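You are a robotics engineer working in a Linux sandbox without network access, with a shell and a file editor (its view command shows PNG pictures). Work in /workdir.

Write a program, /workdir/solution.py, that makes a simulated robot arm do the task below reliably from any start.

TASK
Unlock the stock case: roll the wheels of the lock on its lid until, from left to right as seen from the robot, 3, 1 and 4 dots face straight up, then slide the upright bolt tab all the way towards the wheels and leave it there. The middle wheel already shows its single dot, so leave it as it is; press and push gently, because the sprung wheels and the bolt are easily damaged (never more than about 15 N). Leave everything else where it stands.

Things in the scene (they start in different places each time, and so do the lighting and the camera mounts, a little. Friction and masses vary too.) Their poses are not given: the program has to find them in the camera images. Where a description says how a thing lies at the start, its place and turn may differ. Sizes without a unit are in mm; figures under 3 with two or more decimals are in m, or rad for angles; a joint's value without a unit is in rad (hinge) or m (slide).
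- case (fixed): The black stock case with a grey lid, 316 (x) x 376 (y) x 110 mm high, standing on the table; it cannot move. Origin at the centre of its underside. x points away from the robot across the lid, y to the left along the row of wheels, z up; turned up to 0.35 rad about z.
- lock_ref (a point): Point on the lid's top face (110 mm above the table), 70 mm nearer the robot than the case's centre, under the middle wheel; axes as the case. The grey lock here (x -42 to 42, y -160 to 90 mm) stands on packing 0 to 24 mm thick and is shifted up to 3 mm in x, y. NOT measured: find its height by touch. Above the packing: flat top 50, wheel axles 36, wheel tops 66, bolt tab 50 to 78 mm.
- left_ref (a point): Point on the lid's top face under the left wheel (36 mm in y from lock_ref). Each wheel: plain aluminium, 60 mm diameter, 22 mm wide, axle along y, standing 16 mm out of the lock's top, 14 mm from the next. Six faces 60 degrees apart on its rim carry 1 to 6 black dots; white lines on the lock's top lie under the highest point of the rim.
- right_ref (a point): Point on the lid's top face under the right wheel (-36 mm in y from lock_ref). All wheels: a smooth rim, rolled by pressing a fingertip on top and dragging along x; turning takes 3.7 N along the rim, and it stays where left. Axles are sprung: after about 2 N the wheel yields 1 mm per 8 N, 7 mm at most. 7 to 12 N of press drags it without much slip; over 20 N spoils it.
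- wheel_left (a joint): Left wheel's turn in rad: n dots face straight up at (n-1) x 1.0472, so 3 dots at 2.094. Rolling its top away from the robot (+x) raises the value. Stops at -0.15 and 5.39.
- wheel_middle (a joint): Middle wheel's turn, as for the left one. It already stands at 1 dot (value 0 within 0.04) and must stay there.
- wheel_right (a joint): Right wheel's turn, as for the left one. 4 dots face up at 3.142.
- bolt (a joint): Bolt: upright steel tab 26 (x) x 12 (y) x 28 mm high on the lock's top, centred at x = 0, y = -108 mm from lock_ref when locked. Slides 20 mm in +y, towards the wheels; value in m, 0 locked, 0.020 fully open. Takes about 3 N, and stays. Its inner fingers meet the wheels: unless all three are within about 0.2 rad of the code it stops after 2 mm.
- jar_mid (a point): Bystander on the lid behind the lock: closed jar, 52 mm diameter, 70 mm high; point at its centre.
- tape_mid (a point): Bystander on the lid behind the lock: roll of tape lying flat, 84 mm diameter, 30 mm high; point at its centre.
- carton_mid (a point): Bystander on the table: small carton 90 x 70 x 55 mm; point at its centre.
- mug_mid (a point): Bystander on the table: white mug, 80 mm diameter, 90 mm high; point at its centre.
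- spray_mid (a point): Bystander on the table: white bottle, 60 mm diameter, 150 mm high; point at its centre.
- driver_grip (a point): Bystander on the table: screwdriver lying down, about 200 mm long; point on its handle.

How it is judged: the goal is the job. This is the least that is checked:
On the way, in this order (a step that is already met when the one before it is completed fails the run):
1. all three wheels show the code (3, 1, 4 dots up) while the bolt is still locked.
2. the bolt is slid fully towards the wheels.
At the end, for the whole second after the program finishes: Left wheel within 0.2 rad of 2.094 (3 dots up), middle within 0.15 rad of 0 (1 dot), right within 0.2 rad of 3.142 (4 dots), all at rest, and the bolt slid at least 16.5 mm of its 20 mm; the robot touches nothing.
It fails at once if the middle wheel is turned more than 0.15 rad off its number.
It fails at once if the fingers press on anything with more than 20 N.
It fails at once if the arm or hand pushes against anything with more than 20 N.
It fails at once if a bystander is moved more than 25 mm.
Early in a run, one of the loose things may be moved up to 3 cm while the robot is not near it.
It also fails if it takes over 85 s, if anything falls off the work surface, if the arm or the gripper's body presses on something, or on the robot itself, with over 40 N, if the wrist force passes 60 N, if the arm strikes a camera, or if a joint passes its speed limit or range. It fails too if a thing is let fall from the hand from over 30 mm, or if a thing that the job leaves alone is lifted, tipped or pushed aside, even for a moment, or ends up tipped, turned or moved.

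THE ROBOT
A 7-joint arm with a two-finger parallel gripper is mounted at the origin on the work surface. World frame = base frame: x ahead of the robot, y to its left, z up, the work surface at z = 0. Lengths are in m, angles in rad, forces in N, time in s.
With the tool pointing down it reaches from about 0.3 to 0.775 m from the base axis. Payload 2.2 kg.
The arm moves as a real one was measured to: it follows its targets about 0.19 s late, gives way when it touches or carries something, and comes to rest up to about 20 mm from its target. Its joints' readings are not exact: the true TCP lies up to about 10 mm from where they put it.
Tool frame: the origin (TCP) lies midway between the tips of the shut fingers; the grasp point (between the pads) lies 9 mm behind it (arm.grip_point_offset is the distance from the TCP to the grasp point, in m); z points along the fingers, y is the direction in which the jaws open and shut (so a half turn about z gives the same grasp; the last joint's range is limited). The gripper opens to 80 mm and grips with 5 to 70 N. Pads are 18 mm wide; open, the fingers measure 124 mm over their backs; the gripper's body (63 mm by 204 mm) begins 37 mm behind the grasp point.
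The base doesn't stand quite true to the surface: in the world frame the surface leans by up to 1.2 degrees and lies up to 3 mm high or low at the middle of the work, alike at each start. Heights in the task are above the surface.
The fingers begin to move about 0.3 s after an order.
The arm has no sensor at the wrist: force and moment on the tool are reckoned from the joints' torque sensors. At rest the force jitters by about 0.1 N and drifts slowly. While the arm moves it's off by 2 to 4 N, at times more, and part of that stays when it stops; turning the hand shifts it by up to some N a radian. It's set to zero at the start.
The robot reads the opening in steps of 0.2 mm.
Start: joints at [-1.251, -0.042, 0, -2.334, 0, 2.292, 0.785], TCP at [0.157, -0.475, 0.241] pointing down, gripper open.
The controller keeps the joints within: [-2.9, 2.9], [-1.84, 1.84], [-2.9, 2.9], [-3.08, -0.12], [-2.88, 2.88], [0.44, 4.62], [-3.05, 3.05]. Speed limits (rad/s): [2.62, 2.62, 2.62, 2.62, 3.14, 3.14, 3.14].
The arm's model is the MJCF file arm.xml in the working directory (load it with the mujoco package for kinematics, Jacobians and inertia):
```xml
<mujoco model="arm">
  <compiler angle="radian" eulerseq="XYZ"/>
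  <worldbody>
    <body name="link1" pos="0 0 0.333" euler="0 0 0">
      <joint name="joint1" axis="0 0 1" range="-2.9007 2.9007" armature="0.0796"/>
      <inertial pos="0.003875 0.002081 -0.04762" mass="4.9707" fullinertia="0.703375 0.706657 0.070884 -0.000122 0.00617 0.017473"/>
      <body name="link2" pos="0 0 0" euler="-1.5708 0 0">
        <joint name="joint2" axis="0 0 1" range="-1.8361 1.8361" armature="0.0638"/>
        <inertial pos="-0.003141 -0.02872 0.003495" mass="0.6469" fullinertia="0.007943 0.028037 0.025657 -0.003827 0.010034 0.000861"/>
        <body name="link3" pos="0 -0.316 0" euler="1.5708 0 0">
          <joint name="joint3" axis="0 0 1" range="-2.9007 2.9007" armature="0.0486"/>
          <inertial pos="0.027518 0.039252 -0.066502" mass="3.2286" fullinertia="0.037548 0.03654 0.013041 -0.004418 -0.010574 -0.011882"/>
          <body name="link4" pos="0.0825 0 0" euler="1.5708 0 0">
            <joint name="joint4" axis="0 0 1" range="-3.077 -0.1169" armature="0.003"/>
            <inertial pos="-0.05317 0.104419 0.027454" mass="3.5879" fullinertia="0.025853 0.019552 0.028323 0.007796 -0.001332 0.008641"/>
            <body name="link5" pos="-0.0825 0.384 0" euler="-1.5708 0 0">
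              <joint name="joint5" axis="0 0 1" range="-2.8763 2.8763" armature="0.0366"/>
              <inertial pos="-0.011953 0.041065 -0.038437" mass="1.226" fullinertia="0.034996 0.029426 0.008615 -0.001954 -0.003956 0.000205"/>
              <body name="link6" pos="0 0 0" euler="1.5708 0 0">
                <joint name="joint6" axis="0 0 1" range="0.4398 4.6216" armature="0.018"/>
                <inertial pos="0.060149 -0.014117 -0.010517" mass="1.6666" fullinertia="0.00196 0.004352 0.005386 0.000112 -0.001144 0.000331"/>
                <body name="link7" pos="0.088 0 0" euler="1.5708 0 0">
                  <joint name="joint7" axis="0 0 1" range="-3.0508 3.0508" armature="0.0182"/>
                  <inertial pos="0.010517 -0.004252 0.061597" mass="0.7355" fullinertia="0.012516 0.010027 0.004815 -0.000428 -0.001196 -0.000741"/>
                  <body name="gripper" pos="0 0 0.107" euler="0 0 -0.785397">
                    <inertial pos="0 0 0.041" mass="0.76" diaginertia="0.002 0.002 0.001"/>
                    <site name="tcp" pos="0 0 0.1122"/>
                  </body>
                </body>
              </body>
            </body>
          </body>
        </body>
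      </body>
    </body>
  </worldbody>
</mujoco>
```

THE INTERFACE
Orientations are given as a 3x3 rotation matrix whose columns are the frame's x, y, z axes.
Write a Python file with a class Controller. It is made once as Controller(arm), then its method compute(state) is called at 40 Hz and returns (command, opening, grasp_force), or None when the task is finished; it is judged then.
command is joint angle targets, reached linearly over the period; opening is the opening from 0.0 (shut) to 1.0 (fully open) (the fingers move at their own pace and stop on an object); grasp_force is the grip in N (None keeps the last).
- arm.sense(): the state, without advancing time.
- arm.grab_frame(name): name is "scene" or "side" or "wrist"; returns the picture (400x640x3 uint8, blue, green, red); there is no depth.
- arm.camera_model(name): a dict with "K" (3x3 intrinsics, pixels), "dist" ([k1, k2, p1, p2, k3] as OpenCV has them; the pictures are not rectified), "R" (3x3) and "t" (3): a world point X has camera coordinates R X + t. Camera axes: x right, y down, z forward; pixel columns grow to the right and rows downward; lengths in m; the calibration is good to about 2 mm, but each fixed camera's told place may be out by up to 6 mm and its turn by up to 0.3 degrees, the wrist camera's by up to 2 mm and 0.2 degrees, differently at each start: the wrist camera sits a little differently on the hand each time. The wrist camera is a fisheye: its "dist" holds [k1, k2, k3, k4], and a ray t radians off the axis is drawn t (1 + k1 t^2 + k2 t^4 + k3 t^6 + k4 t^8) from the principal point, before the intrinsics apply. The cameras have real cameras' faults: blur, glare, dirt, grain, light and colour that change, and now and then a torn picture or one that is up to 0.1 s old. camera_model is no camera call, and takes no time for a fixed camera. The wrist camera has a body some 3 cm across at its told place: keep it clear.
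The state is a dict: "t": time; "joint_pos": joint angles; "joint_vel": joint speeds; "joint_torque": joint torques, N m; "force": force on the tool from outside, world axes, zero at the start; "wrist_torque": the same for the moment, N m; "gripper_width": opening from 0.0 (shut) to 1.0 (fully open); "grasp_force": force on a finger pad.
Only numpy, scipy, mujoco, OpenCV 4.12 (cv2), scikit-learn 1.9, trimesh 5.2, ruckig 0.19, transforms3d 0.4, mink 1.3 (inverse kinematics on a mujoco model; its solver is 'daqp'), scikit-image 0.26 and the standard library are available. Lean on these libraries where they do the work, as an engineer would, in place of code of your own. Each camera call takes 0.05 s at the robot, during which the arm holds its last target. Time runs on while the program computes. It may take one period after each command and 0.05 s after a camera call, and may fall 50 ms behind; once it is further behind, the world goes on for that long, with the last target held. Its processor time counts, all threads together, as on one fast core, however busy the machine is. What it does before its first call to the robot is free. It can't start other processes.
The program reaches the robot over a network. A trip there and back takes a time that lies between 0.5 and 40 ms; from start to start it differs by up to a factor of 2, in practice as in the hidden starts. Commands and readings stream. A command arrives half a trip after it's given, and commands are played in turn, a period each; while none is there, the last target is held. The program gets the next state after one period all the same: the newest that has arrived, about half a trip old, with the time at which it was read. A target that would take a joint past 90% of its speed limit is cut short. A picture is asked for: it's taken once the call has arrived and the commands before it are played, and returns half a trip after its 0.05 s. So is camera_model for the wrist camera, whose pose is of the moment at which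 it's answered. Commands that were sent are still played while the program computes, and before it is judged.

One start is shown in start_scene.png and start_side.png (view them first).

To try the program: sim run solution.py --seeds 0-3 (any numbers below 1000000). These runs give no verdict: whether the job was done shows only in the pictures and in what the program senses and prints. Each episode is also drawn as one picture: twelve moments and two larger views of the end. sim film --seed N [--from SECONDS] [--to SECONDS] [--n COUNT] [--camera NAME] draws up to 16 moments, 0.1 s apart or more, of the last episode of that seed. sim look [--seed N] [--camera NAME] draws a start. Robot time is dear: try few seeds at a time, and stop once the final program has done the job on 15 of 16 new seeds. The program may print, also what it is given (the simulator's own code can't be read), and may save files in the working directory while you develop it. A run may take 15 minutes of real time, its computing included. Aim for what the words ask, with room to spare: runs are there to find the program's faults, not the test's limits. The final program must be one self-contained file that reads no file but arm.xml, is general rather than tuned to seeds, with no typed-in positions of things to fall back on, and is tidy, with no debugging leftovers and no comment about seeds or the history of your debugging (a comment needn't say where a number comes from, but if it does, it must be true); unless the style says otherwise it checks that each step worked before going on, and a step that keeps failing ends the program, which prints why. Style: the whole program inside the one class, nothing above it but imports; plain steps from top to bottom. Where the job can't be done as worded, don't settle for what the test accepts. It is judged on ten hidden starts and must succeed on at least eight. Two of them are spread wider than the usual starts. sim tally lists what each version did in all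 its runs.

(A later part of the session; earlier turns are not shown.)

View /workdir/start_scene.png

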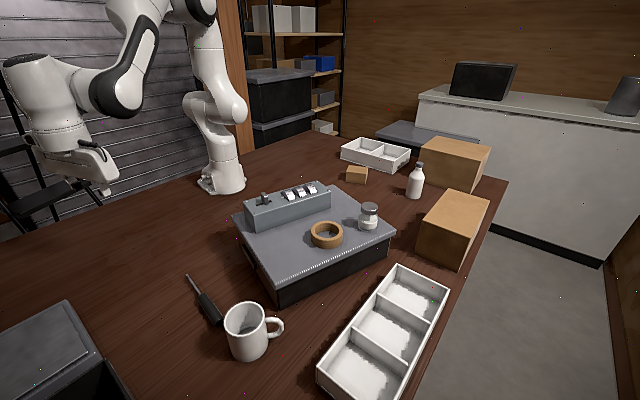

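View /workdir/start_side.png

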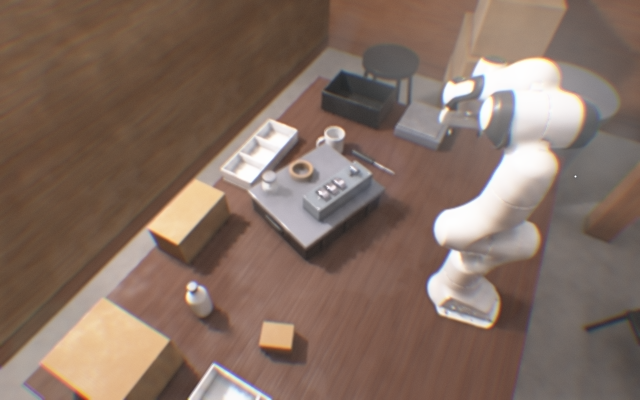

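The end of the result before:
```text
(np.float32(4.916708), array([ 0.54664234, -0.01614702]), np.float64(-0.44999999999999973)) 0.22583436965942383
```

```bash
cd /workdir; sim run dev/p1.py --seeds 0-3; cat > dev/mont.py <<'E'
import sys,pickle,cv2,numpy as np
ims=[]
for f in sys.argv[1:]:
    o=pickle.load(open(f,'rb')); ims.append(np.hstack([x['im'] for x in o['frames'] if x['name']=='wrist'][:3]))
cv2.imwrite('pics/t.png',np.vstack(ims))
E
python dev/mont.py data/p1_*.pkl
```

View /workdir/pics/t.png

```text
seed 0: ran (8.05 s, 0.24 s of it while the program computed)
  peaks (forces smoothed over 0.04 s; joint_speed as a share of its limit): {'wrist_N': 1.29, 'joint_speed': 0.79}
  printed:
    (np.float32(4.916708), array([ 0.5466, -0.0161]), np.float64(-0.44999999999999973))
    3.425 err [-0.0016 -0.0054 -0.0068] [-0.0109 -0.0172  0.0177] F [-2.322  -0.3152 -1.1688] cam [ 0.0797 -0.0068 -0.0909]
    5.0583 err [-0.0009 -0.0053 -0.0027] [-0.0078  0.0157  0.0202] F [-4.5345 -0.3864 -0.393 ] cam [ 0.0797 -0.0068 -0.0909]
    6.6917 err [-0.0058  0.0024 -0.0044] [ 0.0072  0.0031 -0.0236] F [-3.1898  0.4647 -0.6822] cam [ 0.0797 -0.0068 -0.0909]
    saved 3
seed 1: ran (8.03 s, 0.23 s of it while the program computed)
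  peaks (forces smoothed over 0.04 s; joint_speed as a share of its limit): {'wrist_N': 1.3, 'joint_speed': 0.79}
  printed:
    (np.float32(4.766998), array([0.5628, 0.0262]), np.float64(-0.1749999999999995))
    3.4167 err [-0.0014 -0.0049 -0.0067] [-0.0107 -0.0181  0.01  ] F [0.0315 3.7582 0.4356] cam [ 0.0797 -0.0068 -0.0909]
    5.0417 err [-0.0006 -0.0056 -0.0028] [-0.0089  0.0149  0.0203] F [1.1947 3.5243 0.6515] cam [ 0.0797 -0.0068 -0.0909]
    6.675 err [-0.0052  0.0012 -0.0046] [ 0.004  -0.0004 -0.0004] F [-0.0931  4.2305 -0.4019] cam [ 0.0797 -0.0068 -0.0909]
    saved 0
seed 2: ran (8.06 s, 0.26 s of it while the program computed)
  peaks (forces smoothed over 0.04 s; joint_speed as a share of its limit): {'wrist_N': 1.3, 'joint_speed': 0.79}
  printed:
    (np.float32(5.540589), array([0.5538, 0.0114]), np.float64(-0.3249999999999996))
    3.4417 err [-0.0014 -0.0053 -0.0067] [-0.0102 -0.0177  0.0164] F [ 0.5619 -0.9202 -1.1338] cam [ 0.0797 -0.0068 -0.0909]
    5.0667 err [-0.0007 -0.0053 -0.0027] [-0.008   0.0153  0.0201] F [1.5251 0.2807 1.0617] cam [ 0.0797 -0.0068 -0.0909]
    6.7 err [-0.0056  0.0024 -0.0045] [ 0.0085  0.002  -0.0174] F [ 0.4082 -1.3997 -0.8808] cam [ 0.0797 -0.0068 -0.0909]
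    saved 1
seed 3: ran (8.08 s, 0.26 s of it while the program computed)
  peaks (forces smoothed over 0.04 s; joint_speed as a share of its limit): {'wrist_N': 1.19, 'joint_speed': 0.79}
  printed:
    (np.float32(5.4073896), array([ 0.4974, -0.0337]), np.float64(-0.12499999999999944))
    3.4417 err [-0.0018 -0.0045 -0.007 ] [-0.0121 -0.018   0.0008] F [-0.4901 -1.7661 -2.2117] cam [ 0.0797 -0.0068 -0.0909]
    5.075 err [-0.002  -0.0044 -0.0019] [-0.0079  0.0149  0.004 ] F [-1.8305  0.8719 -1.1814] cam [ 0.0797 -0.0068 -0.0909]
    6.7167 err [-0.0066 -0.0006 -0.0039] [-0.0108  0.0094  0.0033] F [-0.9001  0.0199 -0.1005] cam [ 0.0797 -0.0068 -0.0909]
    saved 2
seed 0 drawn, picture: /workdir/pics/film_5_0.png
seed 1 drawn, picture: /workdir/pics/film_5_1.png
seed 2 drawn, picture: /workdir/pics/film_5_2.png
seed 3 drawn, picture: /workdir/pics/film_5_3.png
4 run
```

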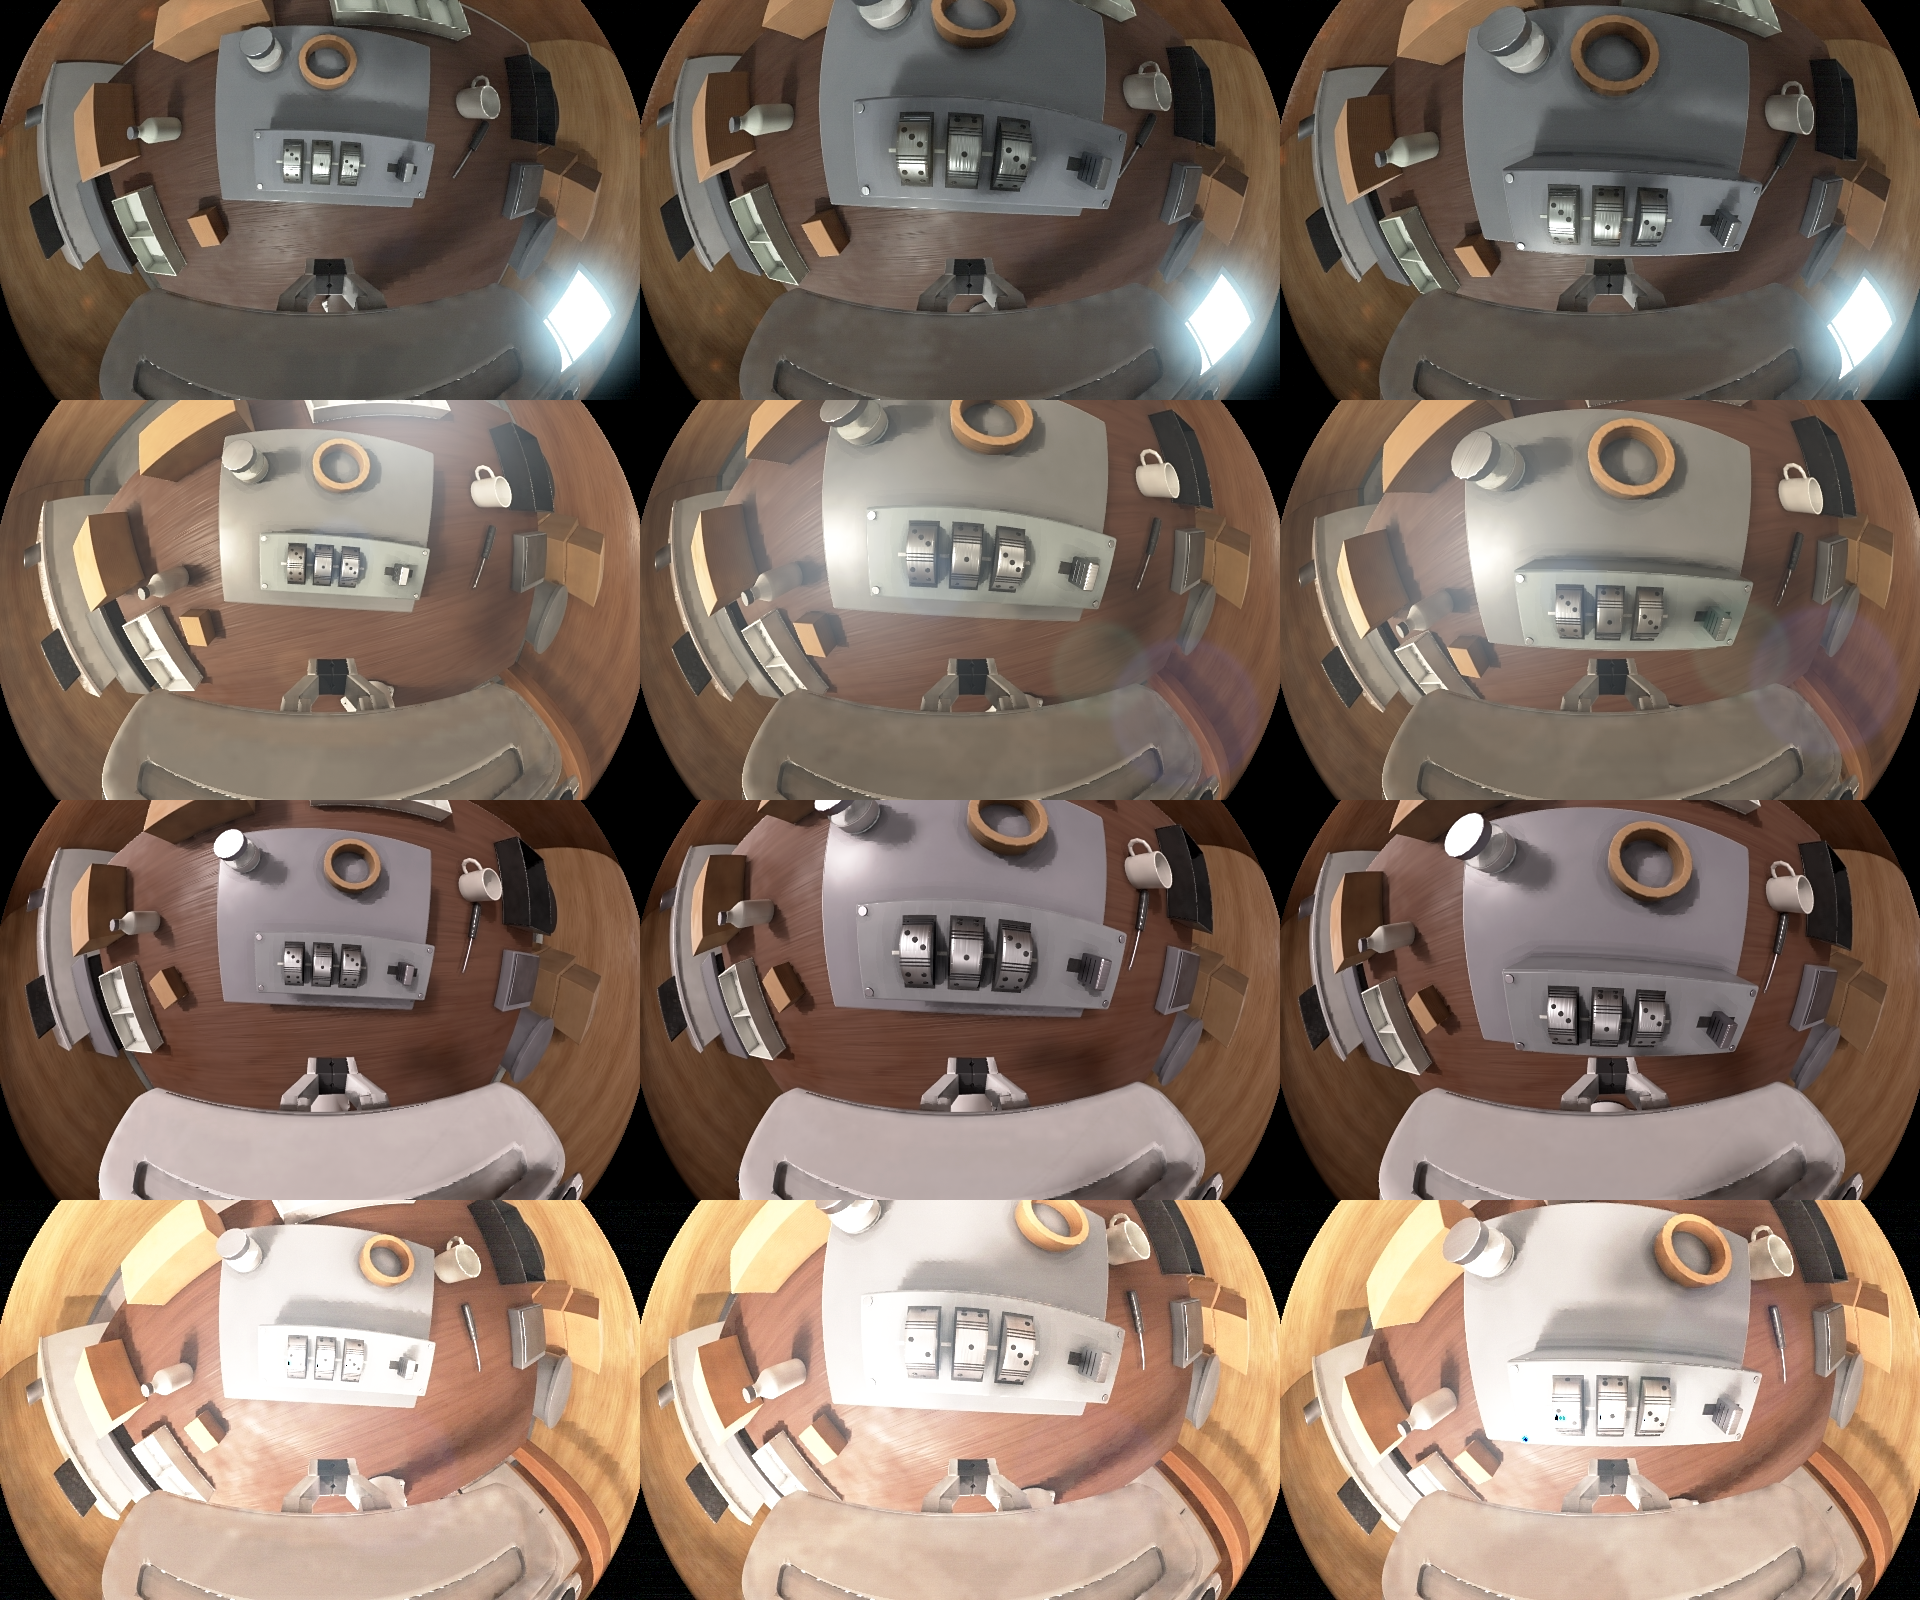

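```bash
cd /workdir; python - <<'E'
import pickle,cv2,numpy as np
rows=[]
for i in range(4):
    o=pickle.load(open(f'data/p1_{i}.pkl','rb')); w=[x['im'] for x in o['frames'] if x['name']=='wrist']
    rows.append(cv2.resize(w[1][90:220,205:495],None,fx=3.3,fy=3.3,interpolation=cv2.INTER_CUBIC))
cv2.imwrite('pics/t.png',np.vstack([np.hstack(rows[:2]),np.hstack(rows[2:])]))
E
```

View /workdir/pics/t.png

View /workdir/pics/film_5_1.png

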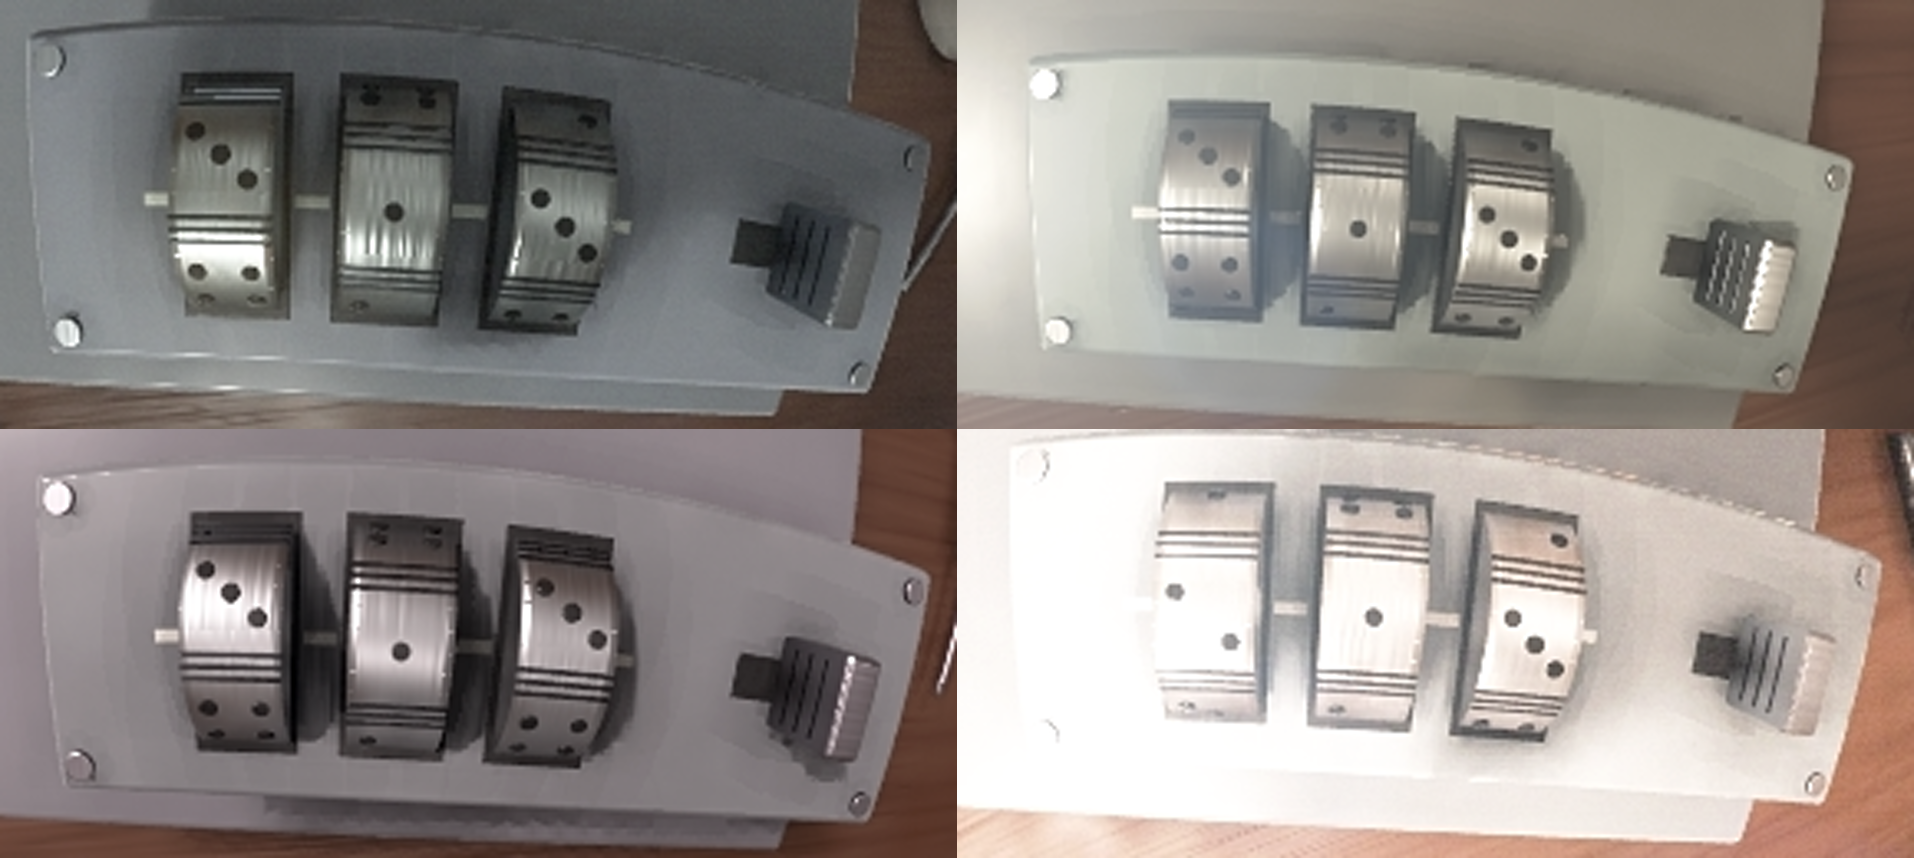

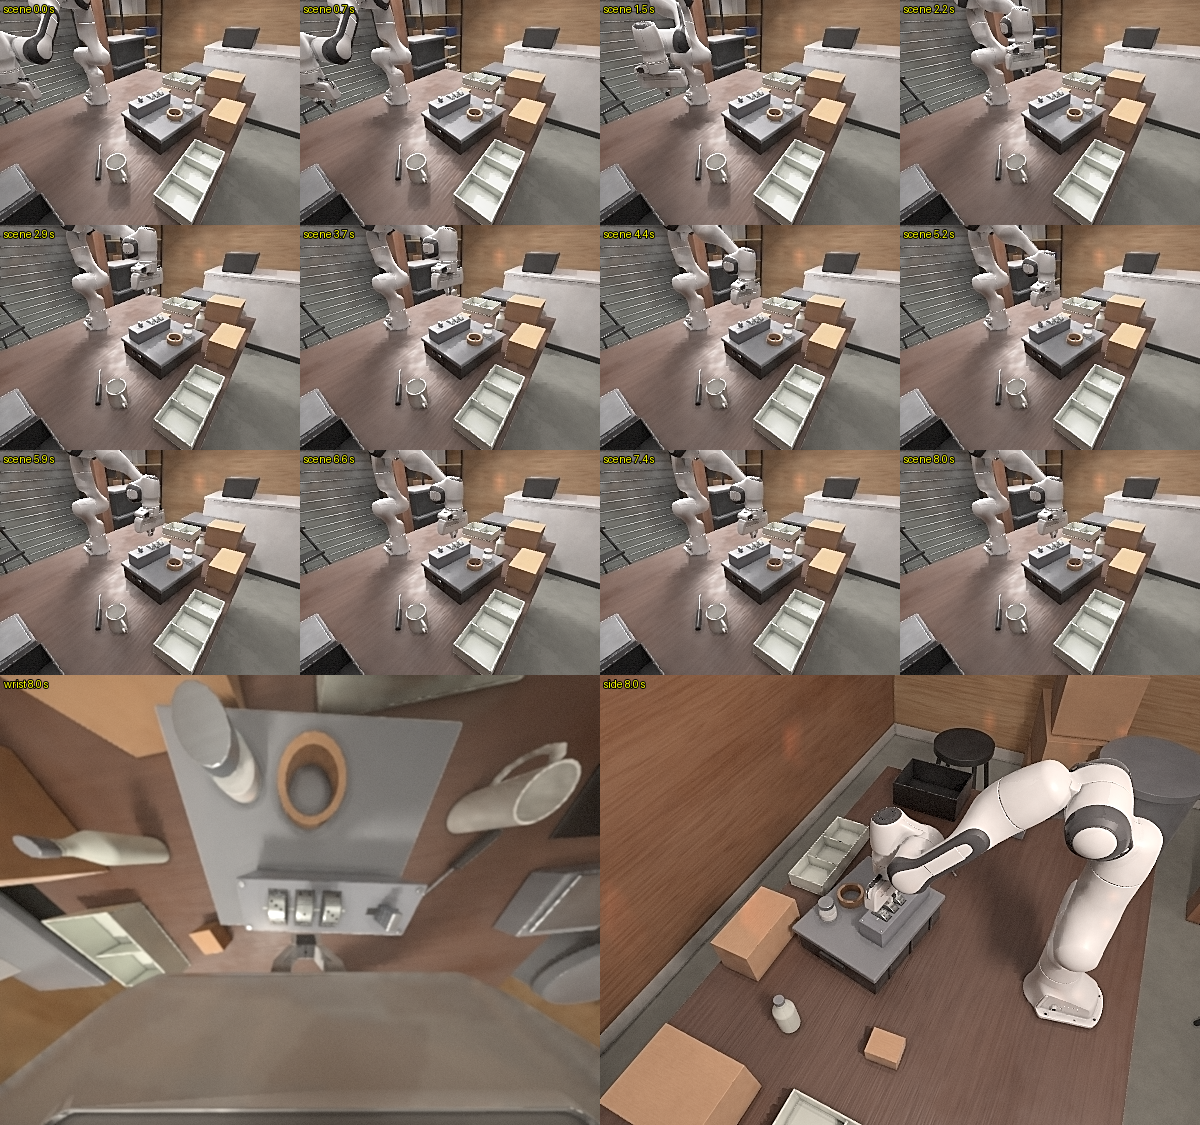

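```bash
cd /workdir; cat > dev/util.py <<'E'
import numpy as np, cv2, pickle, mujoco
np.set_printoptions(precision=4,suppress=True,linewidth=200)
m=mujoco.MjModel.from_xml_path('/workdir/arm.xml'); d=mujoco.MjData(m)
def fk(q):
    d.qpos[:]=q; d.qvel[:]=0; mujoco.mj_forward(m,d); return d.site_xpos[0].copy(), d.site_xmat[0].reshape(3,3).copy()
def jac(q):
    fk(q); J=np.zeros((6,7)); mujoco.mj_jacSite(m,d,J[:3],J[3:],0); return J
def grav(q):
    fk(q); return d.qfrc_bias.copy()
def plot(t,panels,fn='pics/t.png',W=1700,H=200):
    out=[]; cols=[(0,0,220),(0,150,0),(220,0,0),(0,160,220),(200,0,200),(160,160,0),(0,0,0)]
    for name,Y in panels:
        Y=np.asarray(Y,float).reshape(len(t),-1); im=np.full((H,W,3),255,np.uint8)
        lo,hi=np.nanmin(Y),np.nanmax(Y); hi+=1e-9
        X=(60+(t-t[0])/(t[-1]-t[0])*(W-70))
        f=lambda v:(H-10-(v-lo)/(hi-lo)*(H-20))
        st=10**np.floor(np.log10((hi-lo)/2)); 
        if (hi-lo)/st>10: st*=2
        for v in np.arange(np.ceil(lo/st)*st,hi,st):
            cv2.line(im,(60,int(f(v))),(W,int(f(v))),(220,220,220)); cv2.putText(im,'%.3g'%(round(v,6)),(0,int(f(v))+4),0,0.4,(0,0,0))
        for s in np.arange(np.ceil(t[0]),t[-1]):
            x=int(np.interp(s,t,X)); cv2.line(im,(x,0),(x,H),(220,220,220)); cv2.putText(im,'%d'%s,(x,H-2),0,0.35,(0,0,0))
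        for k in range(Y.shape[1]): cv2.polylines(im,[np.c_[X,f(np.nan_to_num(Y[:,k]))].astype(np.int32)],False,cols[k%7],1,cv2.LINE_AA)
        cv2.putText(im,name,(70,14),0,0.5,(0,0,0)); cv2.line(im,(0,H-1),(W,H-1),(0,0,0)); out.append(im)
    cv2.imwrite(fn,np.vstack(out))
def project(c,P):
    Q=P@c['R'].T+c['t']; r=np.hypot(Q[...,0],Q[...,1]); t=np.arctan2(r,Q[...,2]); k=c['dist']; t2=t*t
    td=t*(1+t2*(k[0]+t2*(k[1]+t2*(k[2]+t2*k[3]))))
    return Q[...,:2]*(td/r)[...,None]*np.diag(c['K'])[:2]+c['K'][:2,2]
E
python - <<'E'
import sys; sys.path.insert(0,'dev')
from util import *
o=pickle.load(open('data/p1_3.pkl','rb')); L=o['log']
t=np.array([l['t'] for l in L]); q=np.array([l['joint_pos'] for l in L]); c=np.array([l['cmd'] for l in L]); F=np.array([l['force'] for l in L]); v=np.array([l['joint_vel'] for l in L])
tau=np.array([l['joint_torque']-grav(l['joint_pos']) for l in L])
P=np.array([fk(x)[0] for x in q]); C=np.array([fk(x)[0] for x in c])
k=t>2.8
plot(t[k],[('cmd-q',(c-q)[k]),('v',v[k]),('tau-g',tau[k]),('F',F[k]),('M',np.array([l['wrist_torque'] for l in L])[k]),('C-P',(C-P)[k])])
for tt in (3.4,5.0,6.6,8): i=min(np.searchsorted(t,tt),len(t)-1); print(c[i]-q[i], tau[i])
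E
```

View /workdir/pics/t.png

```bash
cd /workdir; cat > dev/fit0.py <<'E'
import sys; sys.path.insert(0,'dev')
from util import *
from scipy.optimize import minimize, differential_evolution
from scipy.ndimage import map_coordinates
def Rz(a): return np.array([[np.cos(a),-np.sin(a),0],[np.sin(a),np.cos(a),0],[0,0,1]])
def samp(g,uv): return map_coordinates(g,[uv[...,1],uv[...,0]],order=1)
def pairs(a,b,e):
    O=[];I=[]
    for y in (-.036,0,.036):
        for s in (-1,1):
            for u in np.linspace(-.01,.01,7): O.append([s*(a+e),y+u,0]); I.append([s*(a-e),y+u,0])
            for u in np.linspace(-.026,.026,9):
                if y*s<=0 or abs(u)>0.025: O.append([u,y+s*(b+e),0]); I.append([u,y+s*(b-e),0])
    return np.array(O),np.array(I)
rows=[]
for i in range(4):
    o=pickle.load(open(f'data/p1_{i}.pkl','rb')); w=[x for x in o['frames'] if x['name']=='wrist']
    _,c,yaw=o['case']; ref=np.r_[c,.11]+Rz(yaw)@[-.07,0,.062]
    row=[]
    for f in w[1:2]:
        g=np.log(cv2.GaussianBlur(f['im'].astype(np.float32).mean(2),(0,0),0.7)+10)
        def cost(x,e=0.0008):
            O,I=pairs(x[4],x[5],e); R=Rz(yaw+x[3])
            return -np.tanh(2*(samp(g,project(f['cam'],O@R.T+ref+x[:3]))-samp(g,project(f['cam'],I@R.T+ref+x[:3])))).mean()
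        r=differential_evolution(cost,[(-.02,.02),(-.02,.02),(-.025,.025),(-.06,.06),(.027,.031),(.012,.015)],seed=0,tol=1e-3,popsize=20)
        print(i,r.x,r.fun); x=r.x; R=Rz(yaw+x[3]); org=ref+x[:3]
        X,Y=np.meshgrid(np.arange(.05,-.05,-.0002),np.arange(.1,-.17,-.0002),indexing='ij')
        top=cv2.remap(f['im'],project(f['cam'],np.stack([X,Y,0*X],-1)@R.T+org).astype(np.float32),None,cv2.INTER_CUBIC)
        A,Y=np.meshgrid(np.linspace(1.0,-1.0,500),np.arange(.05,-.05,-.0002),indexing='ij')
        rim=cv2.remap(f['im'],project(f['cam'],np.stack([.03*np.sin(A),Y,.03*np.cos(A)-.014],-1)@R.T+org).astype(np.float32),None,cv2.INTER_CUBIC)
        rows.append(np.hstack([top,rim]))
cv2.imwrite('pics/t2.png',np.vstack(rows))
E
python dev/fit0.py
```

View /workdir/pics/t2.png

```text
[-0.0026  0.0094  0.0089  0.0312  0.0152 -0.0385  0.0168] [ 0.35   -1.5863  0.7315  3.3851  0.9788 -0.116   0.6281]
[-0.0006 -0.0093  0.0107 -0.0053  0.0139  0.0123  0.0204] [ 0.3751 -2.2235  0.8013  2.6078  0.9259  1.8828  0.6575]
[ 0.0037  0.0074 -0.0071  0.0208 -0.0113 -0.0107 -0.0191] [-0.1468 -1.7783 -0.6165  3.4922 -0.6562  1.055  -0.3822]
[ 0.0037  0.0074 -0.0071  0.0208 -0.0113 -0.0107 -0.0191] [-0.2264 -1.7364 -0.6666  3.4984 -0.6966  1.0327 -0.4107]
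```

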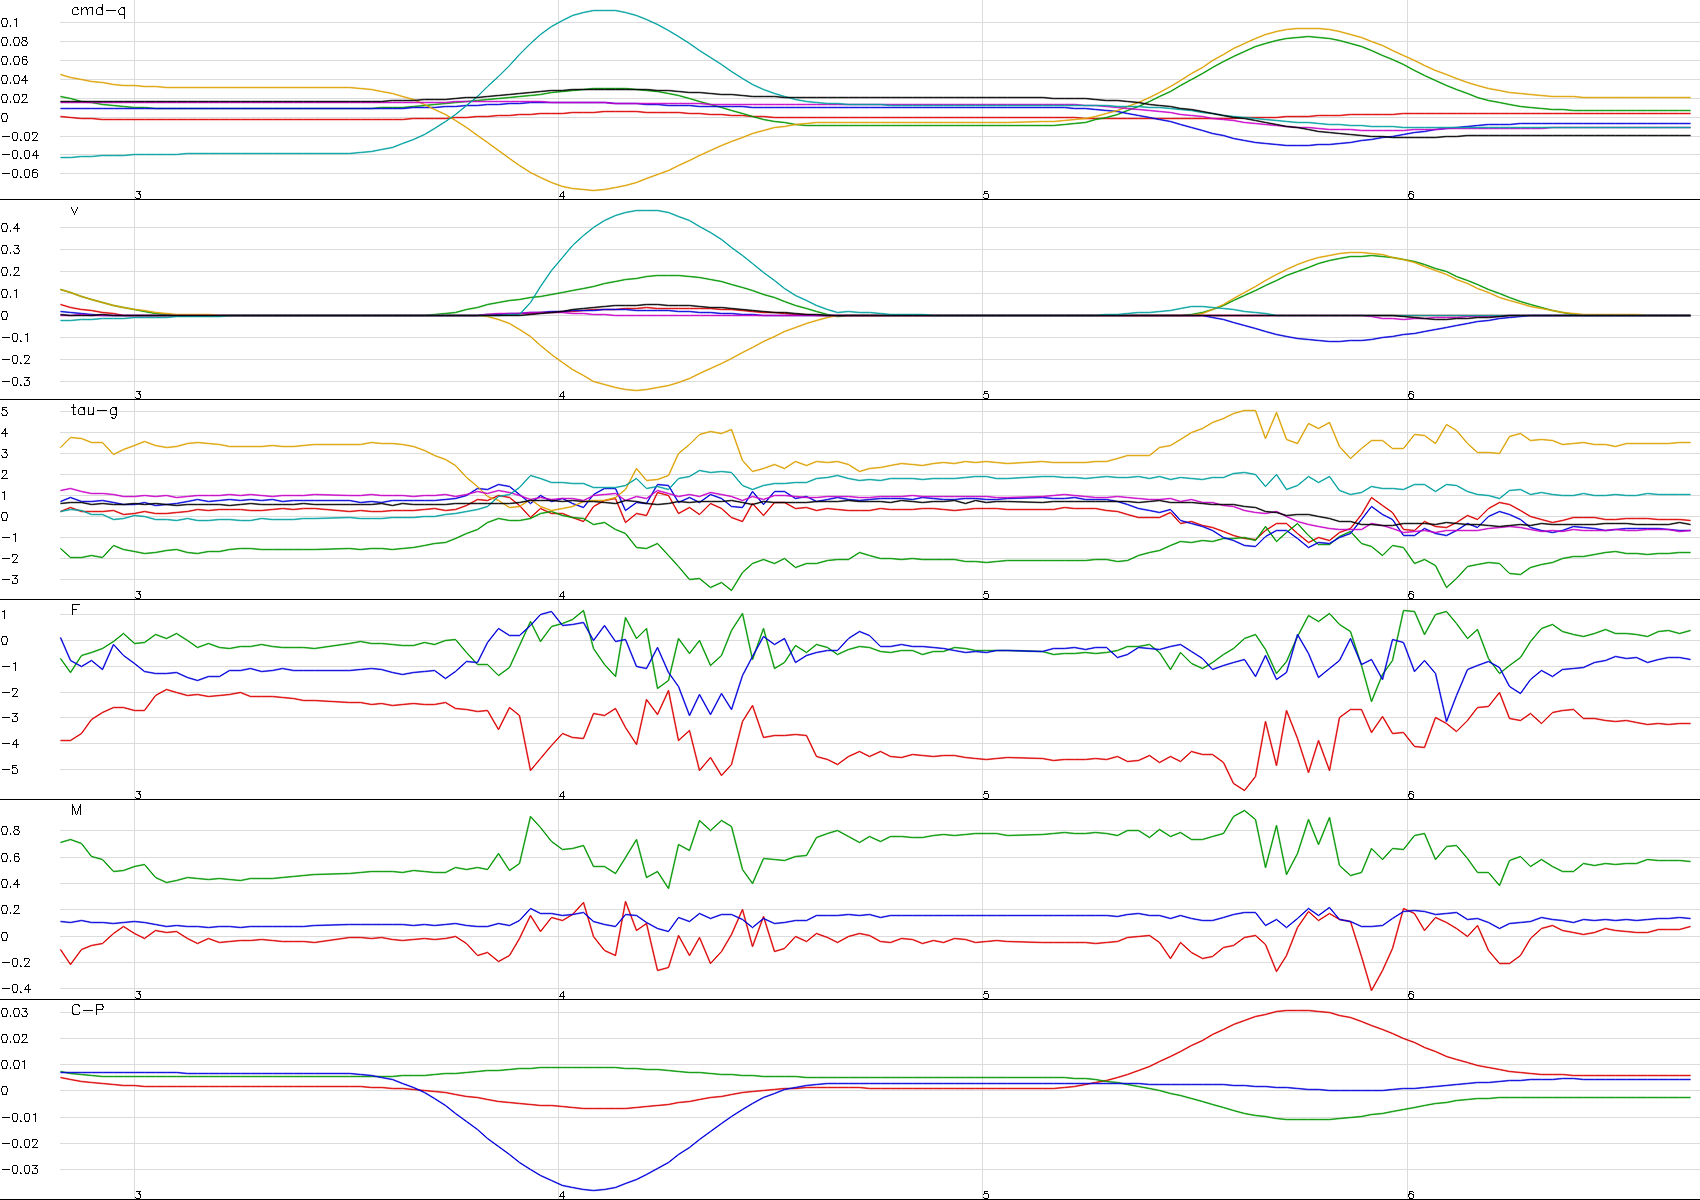

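```text
0 [ 0.0066 -0.0019  0.0144 -0.036   0.0286  0.0134] -0.6371075510978699
1 [ 0.0006 -0.0032 -0.0016 -0.0475  0.0287  0.0133] -0.4430032
2 [ 0.0027 -0.0028  0.0136 -0.0461  0.0285  0.0134] -0.6724751
3 [ 0.0093 -0.01    0.0088 -0.0429  0.0288  0.0132] -0.5012848
```

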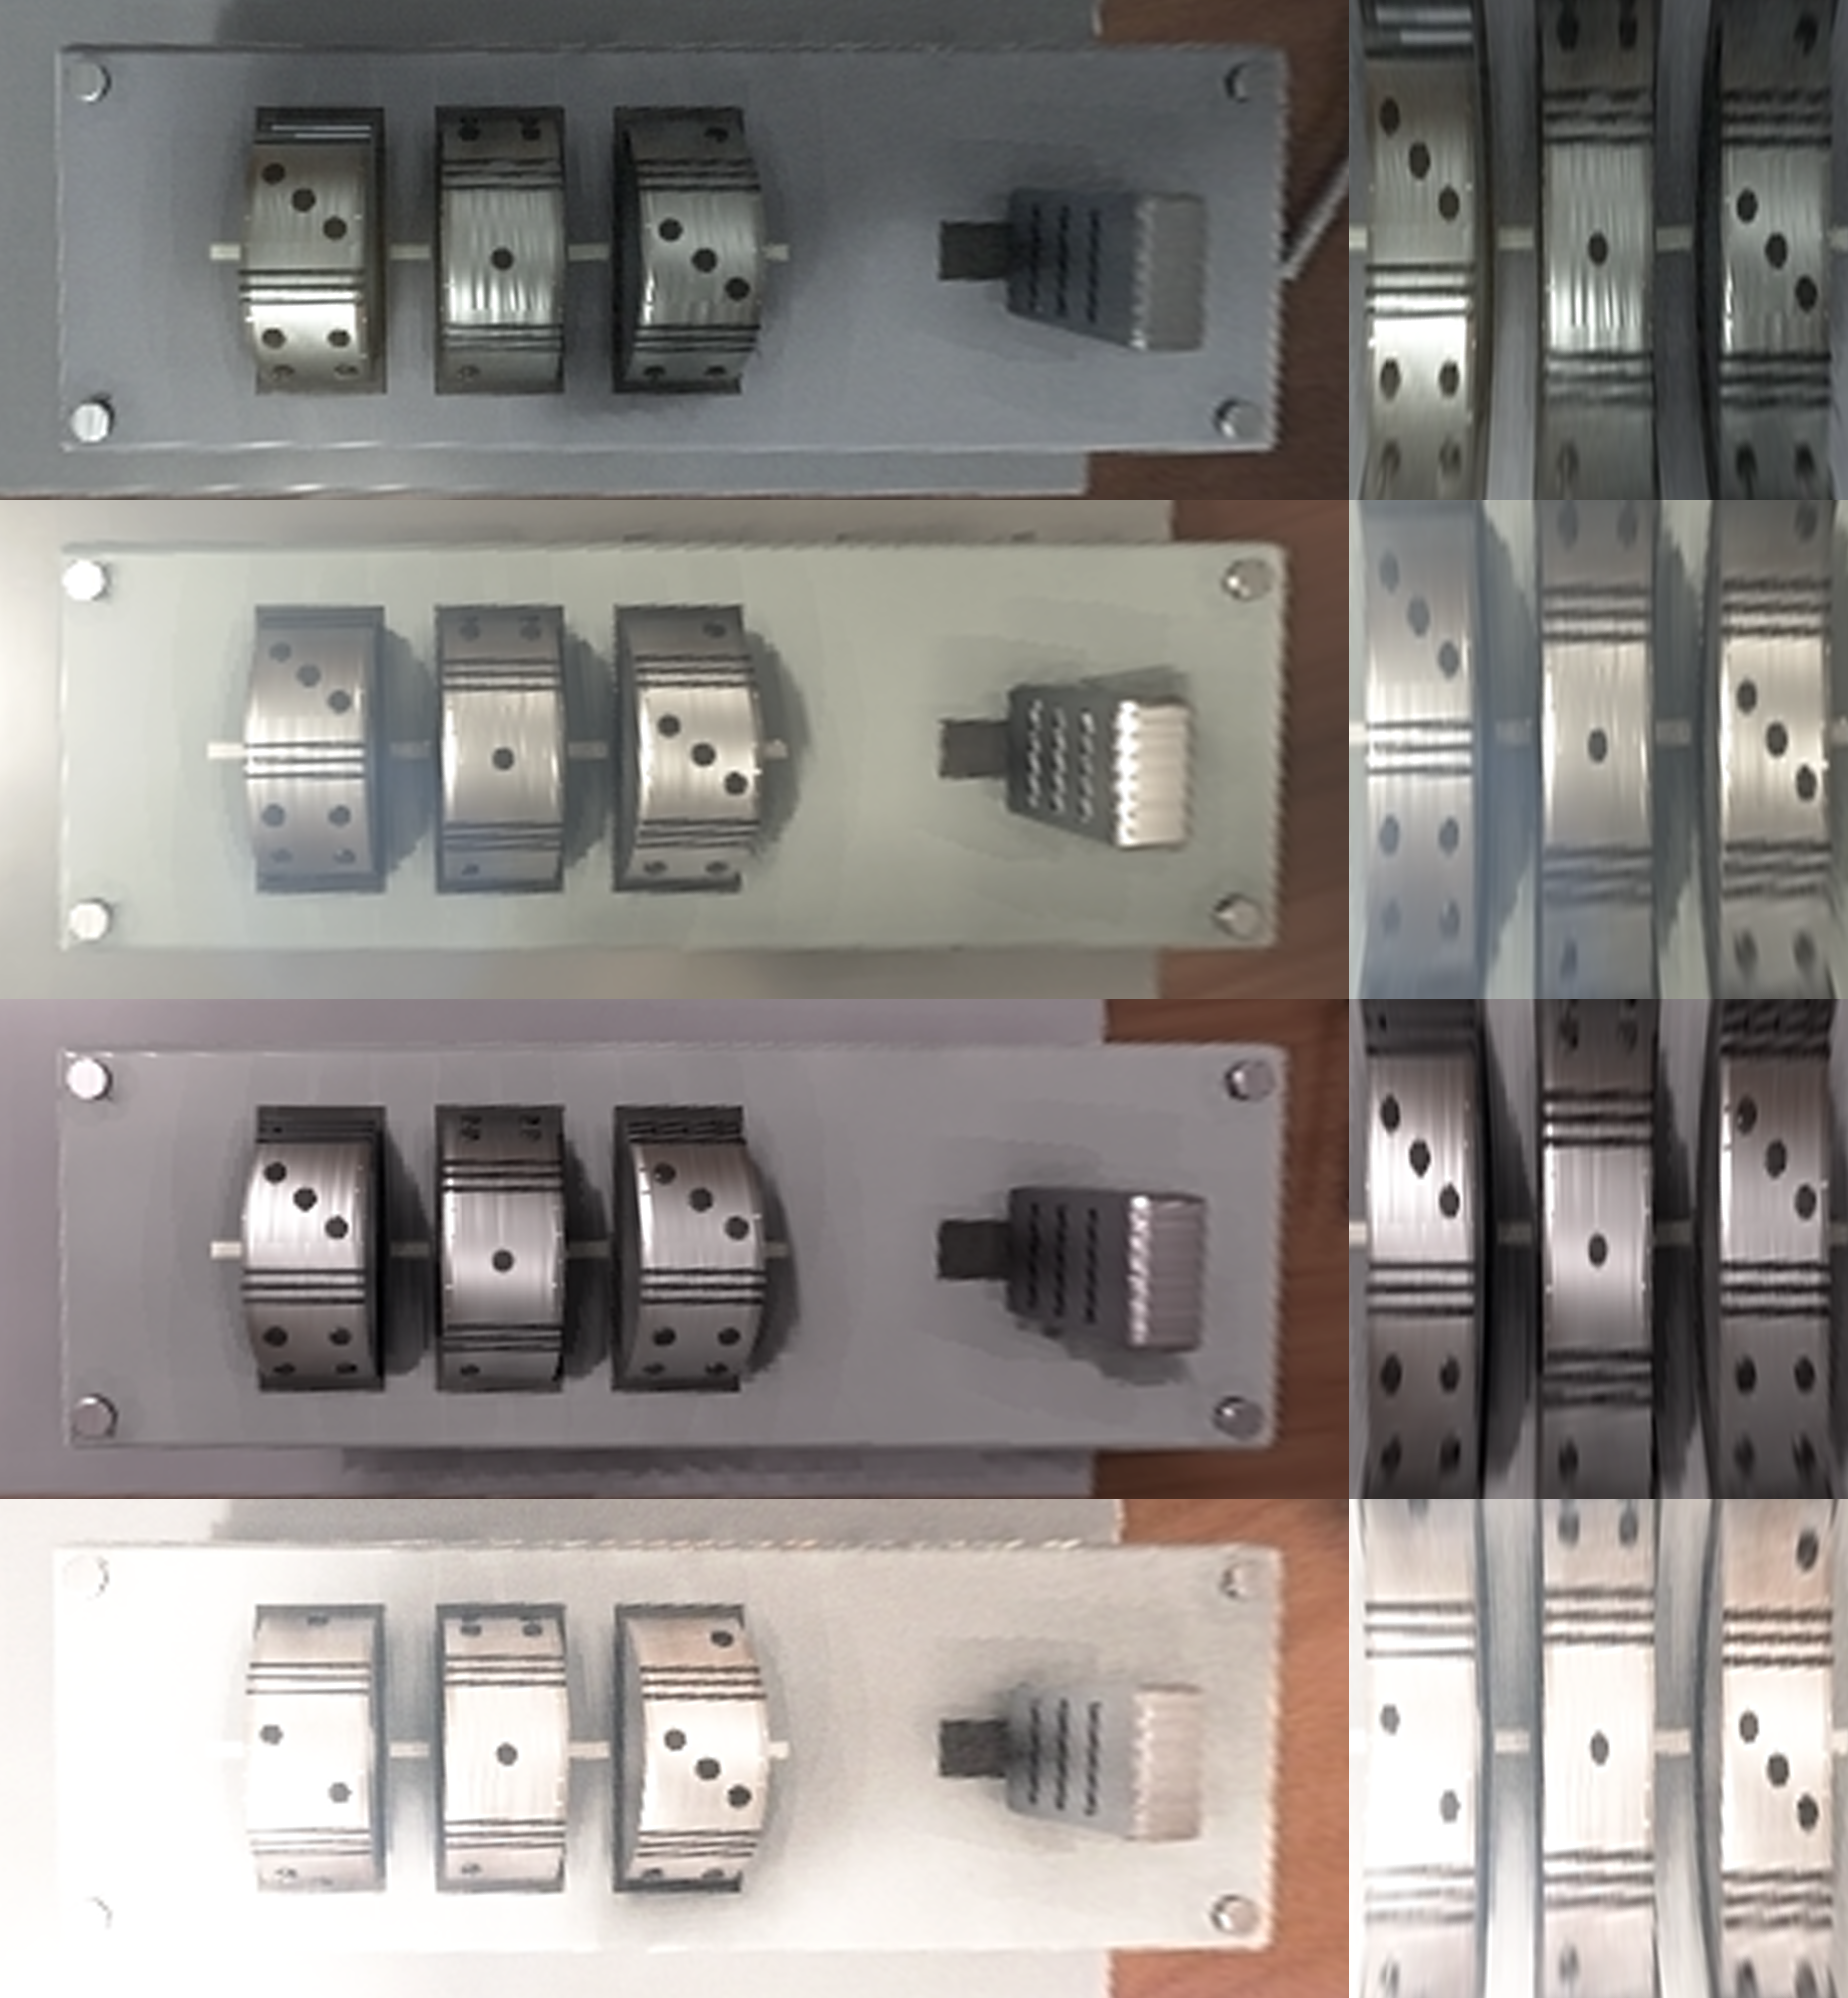

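```bash
cd /workdir; cat > dev/ident.py <<'E'
import sys; sys.path.insert(0,'dev')
from util import *
for fn in sys.argv[1:]:
  L=pickle.load(open(fn,'rb'))['log']
  t=np.array([l['t'] for l in L]); q=np.array([l['joint_pos'] for l in L]); c=np.array([l['cmd'] for l in L]); v=np.array([l['joint_vel'] for l in L])
  tau=np.array([l['joint_torque']-grav(l['joint_pos']) for l in L]); Js=[jac(x) for x in q]
  print(np.diff(t)[:12])
  best=None
  for dl in np.arange(0.0,0.12,0.0125):
    cd=np.stack([np.interp(t-dl,t,c[:,j]) for j in range(7)],1)
    A=[];b=[]
    for i in range(8,len(t)):
        J=Js[i]; e=cd[i]-q[i]; Jp,Jr=J[:3],J[3:]
        A.append(np.c_[np.diag(e),Jp.T@Jp@e,Jr.T@Jr@e,-np.diag(v[i]),-Jp.T@Jp@v[i],-Jr.T@Jr@v[i],Jp[2],np.eye(7)]); b.append(tau[i])
    A=np.vstack(A); b=np.concatenate(b); x=np.linalg.lstsq(A,b,rcond=None)[0]; r=np.std(A@x-b)
    if best is None or r<best[0]: best=(r,dl,x)
  r,dl,x=best; print(r,dl,'\nK',x[:9],'\nD',x[9:18],'\n',x[18:])
E
python dev/ident.py data/p1_*.pkl; sed -i 's/for f in w\[1:2\]/for f in w/' dev/fit0.py; python dev/fit0.py
```

```text
[0.3667 0.025  0.025  0.025  0.025  0.025  0.025  0.025  0.025  0.025  0.025  0.025 ]
0.42121694951178373 0.08750000000000001 
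K [  9.2101  40.7539   6.8527  13.7531  36.3506  31.205    3.2223 323.6797   1.7574] 
D [ 0.9269  7.6412  1.425   4.4563  3.4006  4.2282 -0.3906 31.9671  0.0928] 
 [ 5.3885 -2.1395  2.063  -1.6357 -2.5989  0.0685 -0.5657  0.5678]
[0.3917 0.025  0.025  0.025  0.025  0.025  0.025  0.025  0.025  0.025  0.025  0.025 ]
0.3693699922070998 0.1 
K [  6.3449  35.2519   8.809   37.8805  44.1592  28.8865  17.8098 266.3475   2.4365] 
D [ 1.3679  5.2975  0.9497  8.2394  5.008   3.356   3.1021 22.9659  1.0981] 
 [ 5.5915 -0.0124  1.9519  0.2547 -2.7326  0.0264 -0.5243  0.104 ]
[0.3917 0.025  0.025  0.025  0.025  0.025  0.025  0.025  0.025  0.025  0.025  0.025 ]
0.33970446351046707 0.1 
K [  6.7495  42.9748   7.7088  29.1041  37.9222  30.9508   7.0279 256.0985  -3.2695] 
D [ 1.1715  7.7589  0.9668  6.3086  3.6223  3.5974 -0.1658 23.3874  0.0695] 
 [ 0.1465  0.0911 -1.0502  0.4857  0.8939  0.0724  0.335   0.0529]
[0.375 0.025 0.025 0.025 0.025 0.025 0.025 0.025 0.025 0.025 0.025 0.025]
0.3276642059712086 0.08750000000000001 
K [  6.9756  28.2772   7.814   32.7492  30.8939  26.6588  10.2452 364.5492  12.2223] 
D [ 1.3837  5.6136  0.8365  6.415   1.6993  2.8801  0.7542 38.8155  1.4181] 
 [-0.7017 -0.2234 -1.3363  0.0233  1.7106  0.0913  0.887   0.1731]
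0 [ 0.007  -0.0017  0.0163 -0.0403  0.0285  0.0133] -0.5002843
0 [ 0.0066 -0.0019  0.0144 -0.036   0.0286  0.0134] -0.6371075510978699
0 [ 0.0072 -0.0002  0.0144 -0.0359  0.0285  0.0133] -0.5098592
1 [ 0.0011 -0.0032  0.     -0.0478  0.0284  0.0136] -0.4479193687438965
1 [ 0.0006 -0.0032 -0.0016 -0.0475  0.0287  0.0133] -0.4430032
1 [ 0.0013 -0.0012 -0.0021 -0.0477  0.0285  0.0132] -0.43345883
2 [ 0.0031 -0.0024  0.0165 -0.0472  0.0282  0.0138] -0.5649869
2 [ 0.0027 -0.0028  0.0136 -0.0461  0.0285  0.0134] -0.6724751
2 [ 0.0034 -0.0006  0.0129 -0.0457  0.0283  0.0132] -0.6414188
3 [ 0.0096 -0.0098  0.0095 -0.0434  0.0286  0.0134] -0.3276568
3 [ 0.0093 -0.01    0.0088 -0.0429  0.0288  0.0132] -0.5012848
3 [ 0.0104 -0.0087  0.0093 -0.0407  0.0284  0.0132] -0.4398544132709503
```

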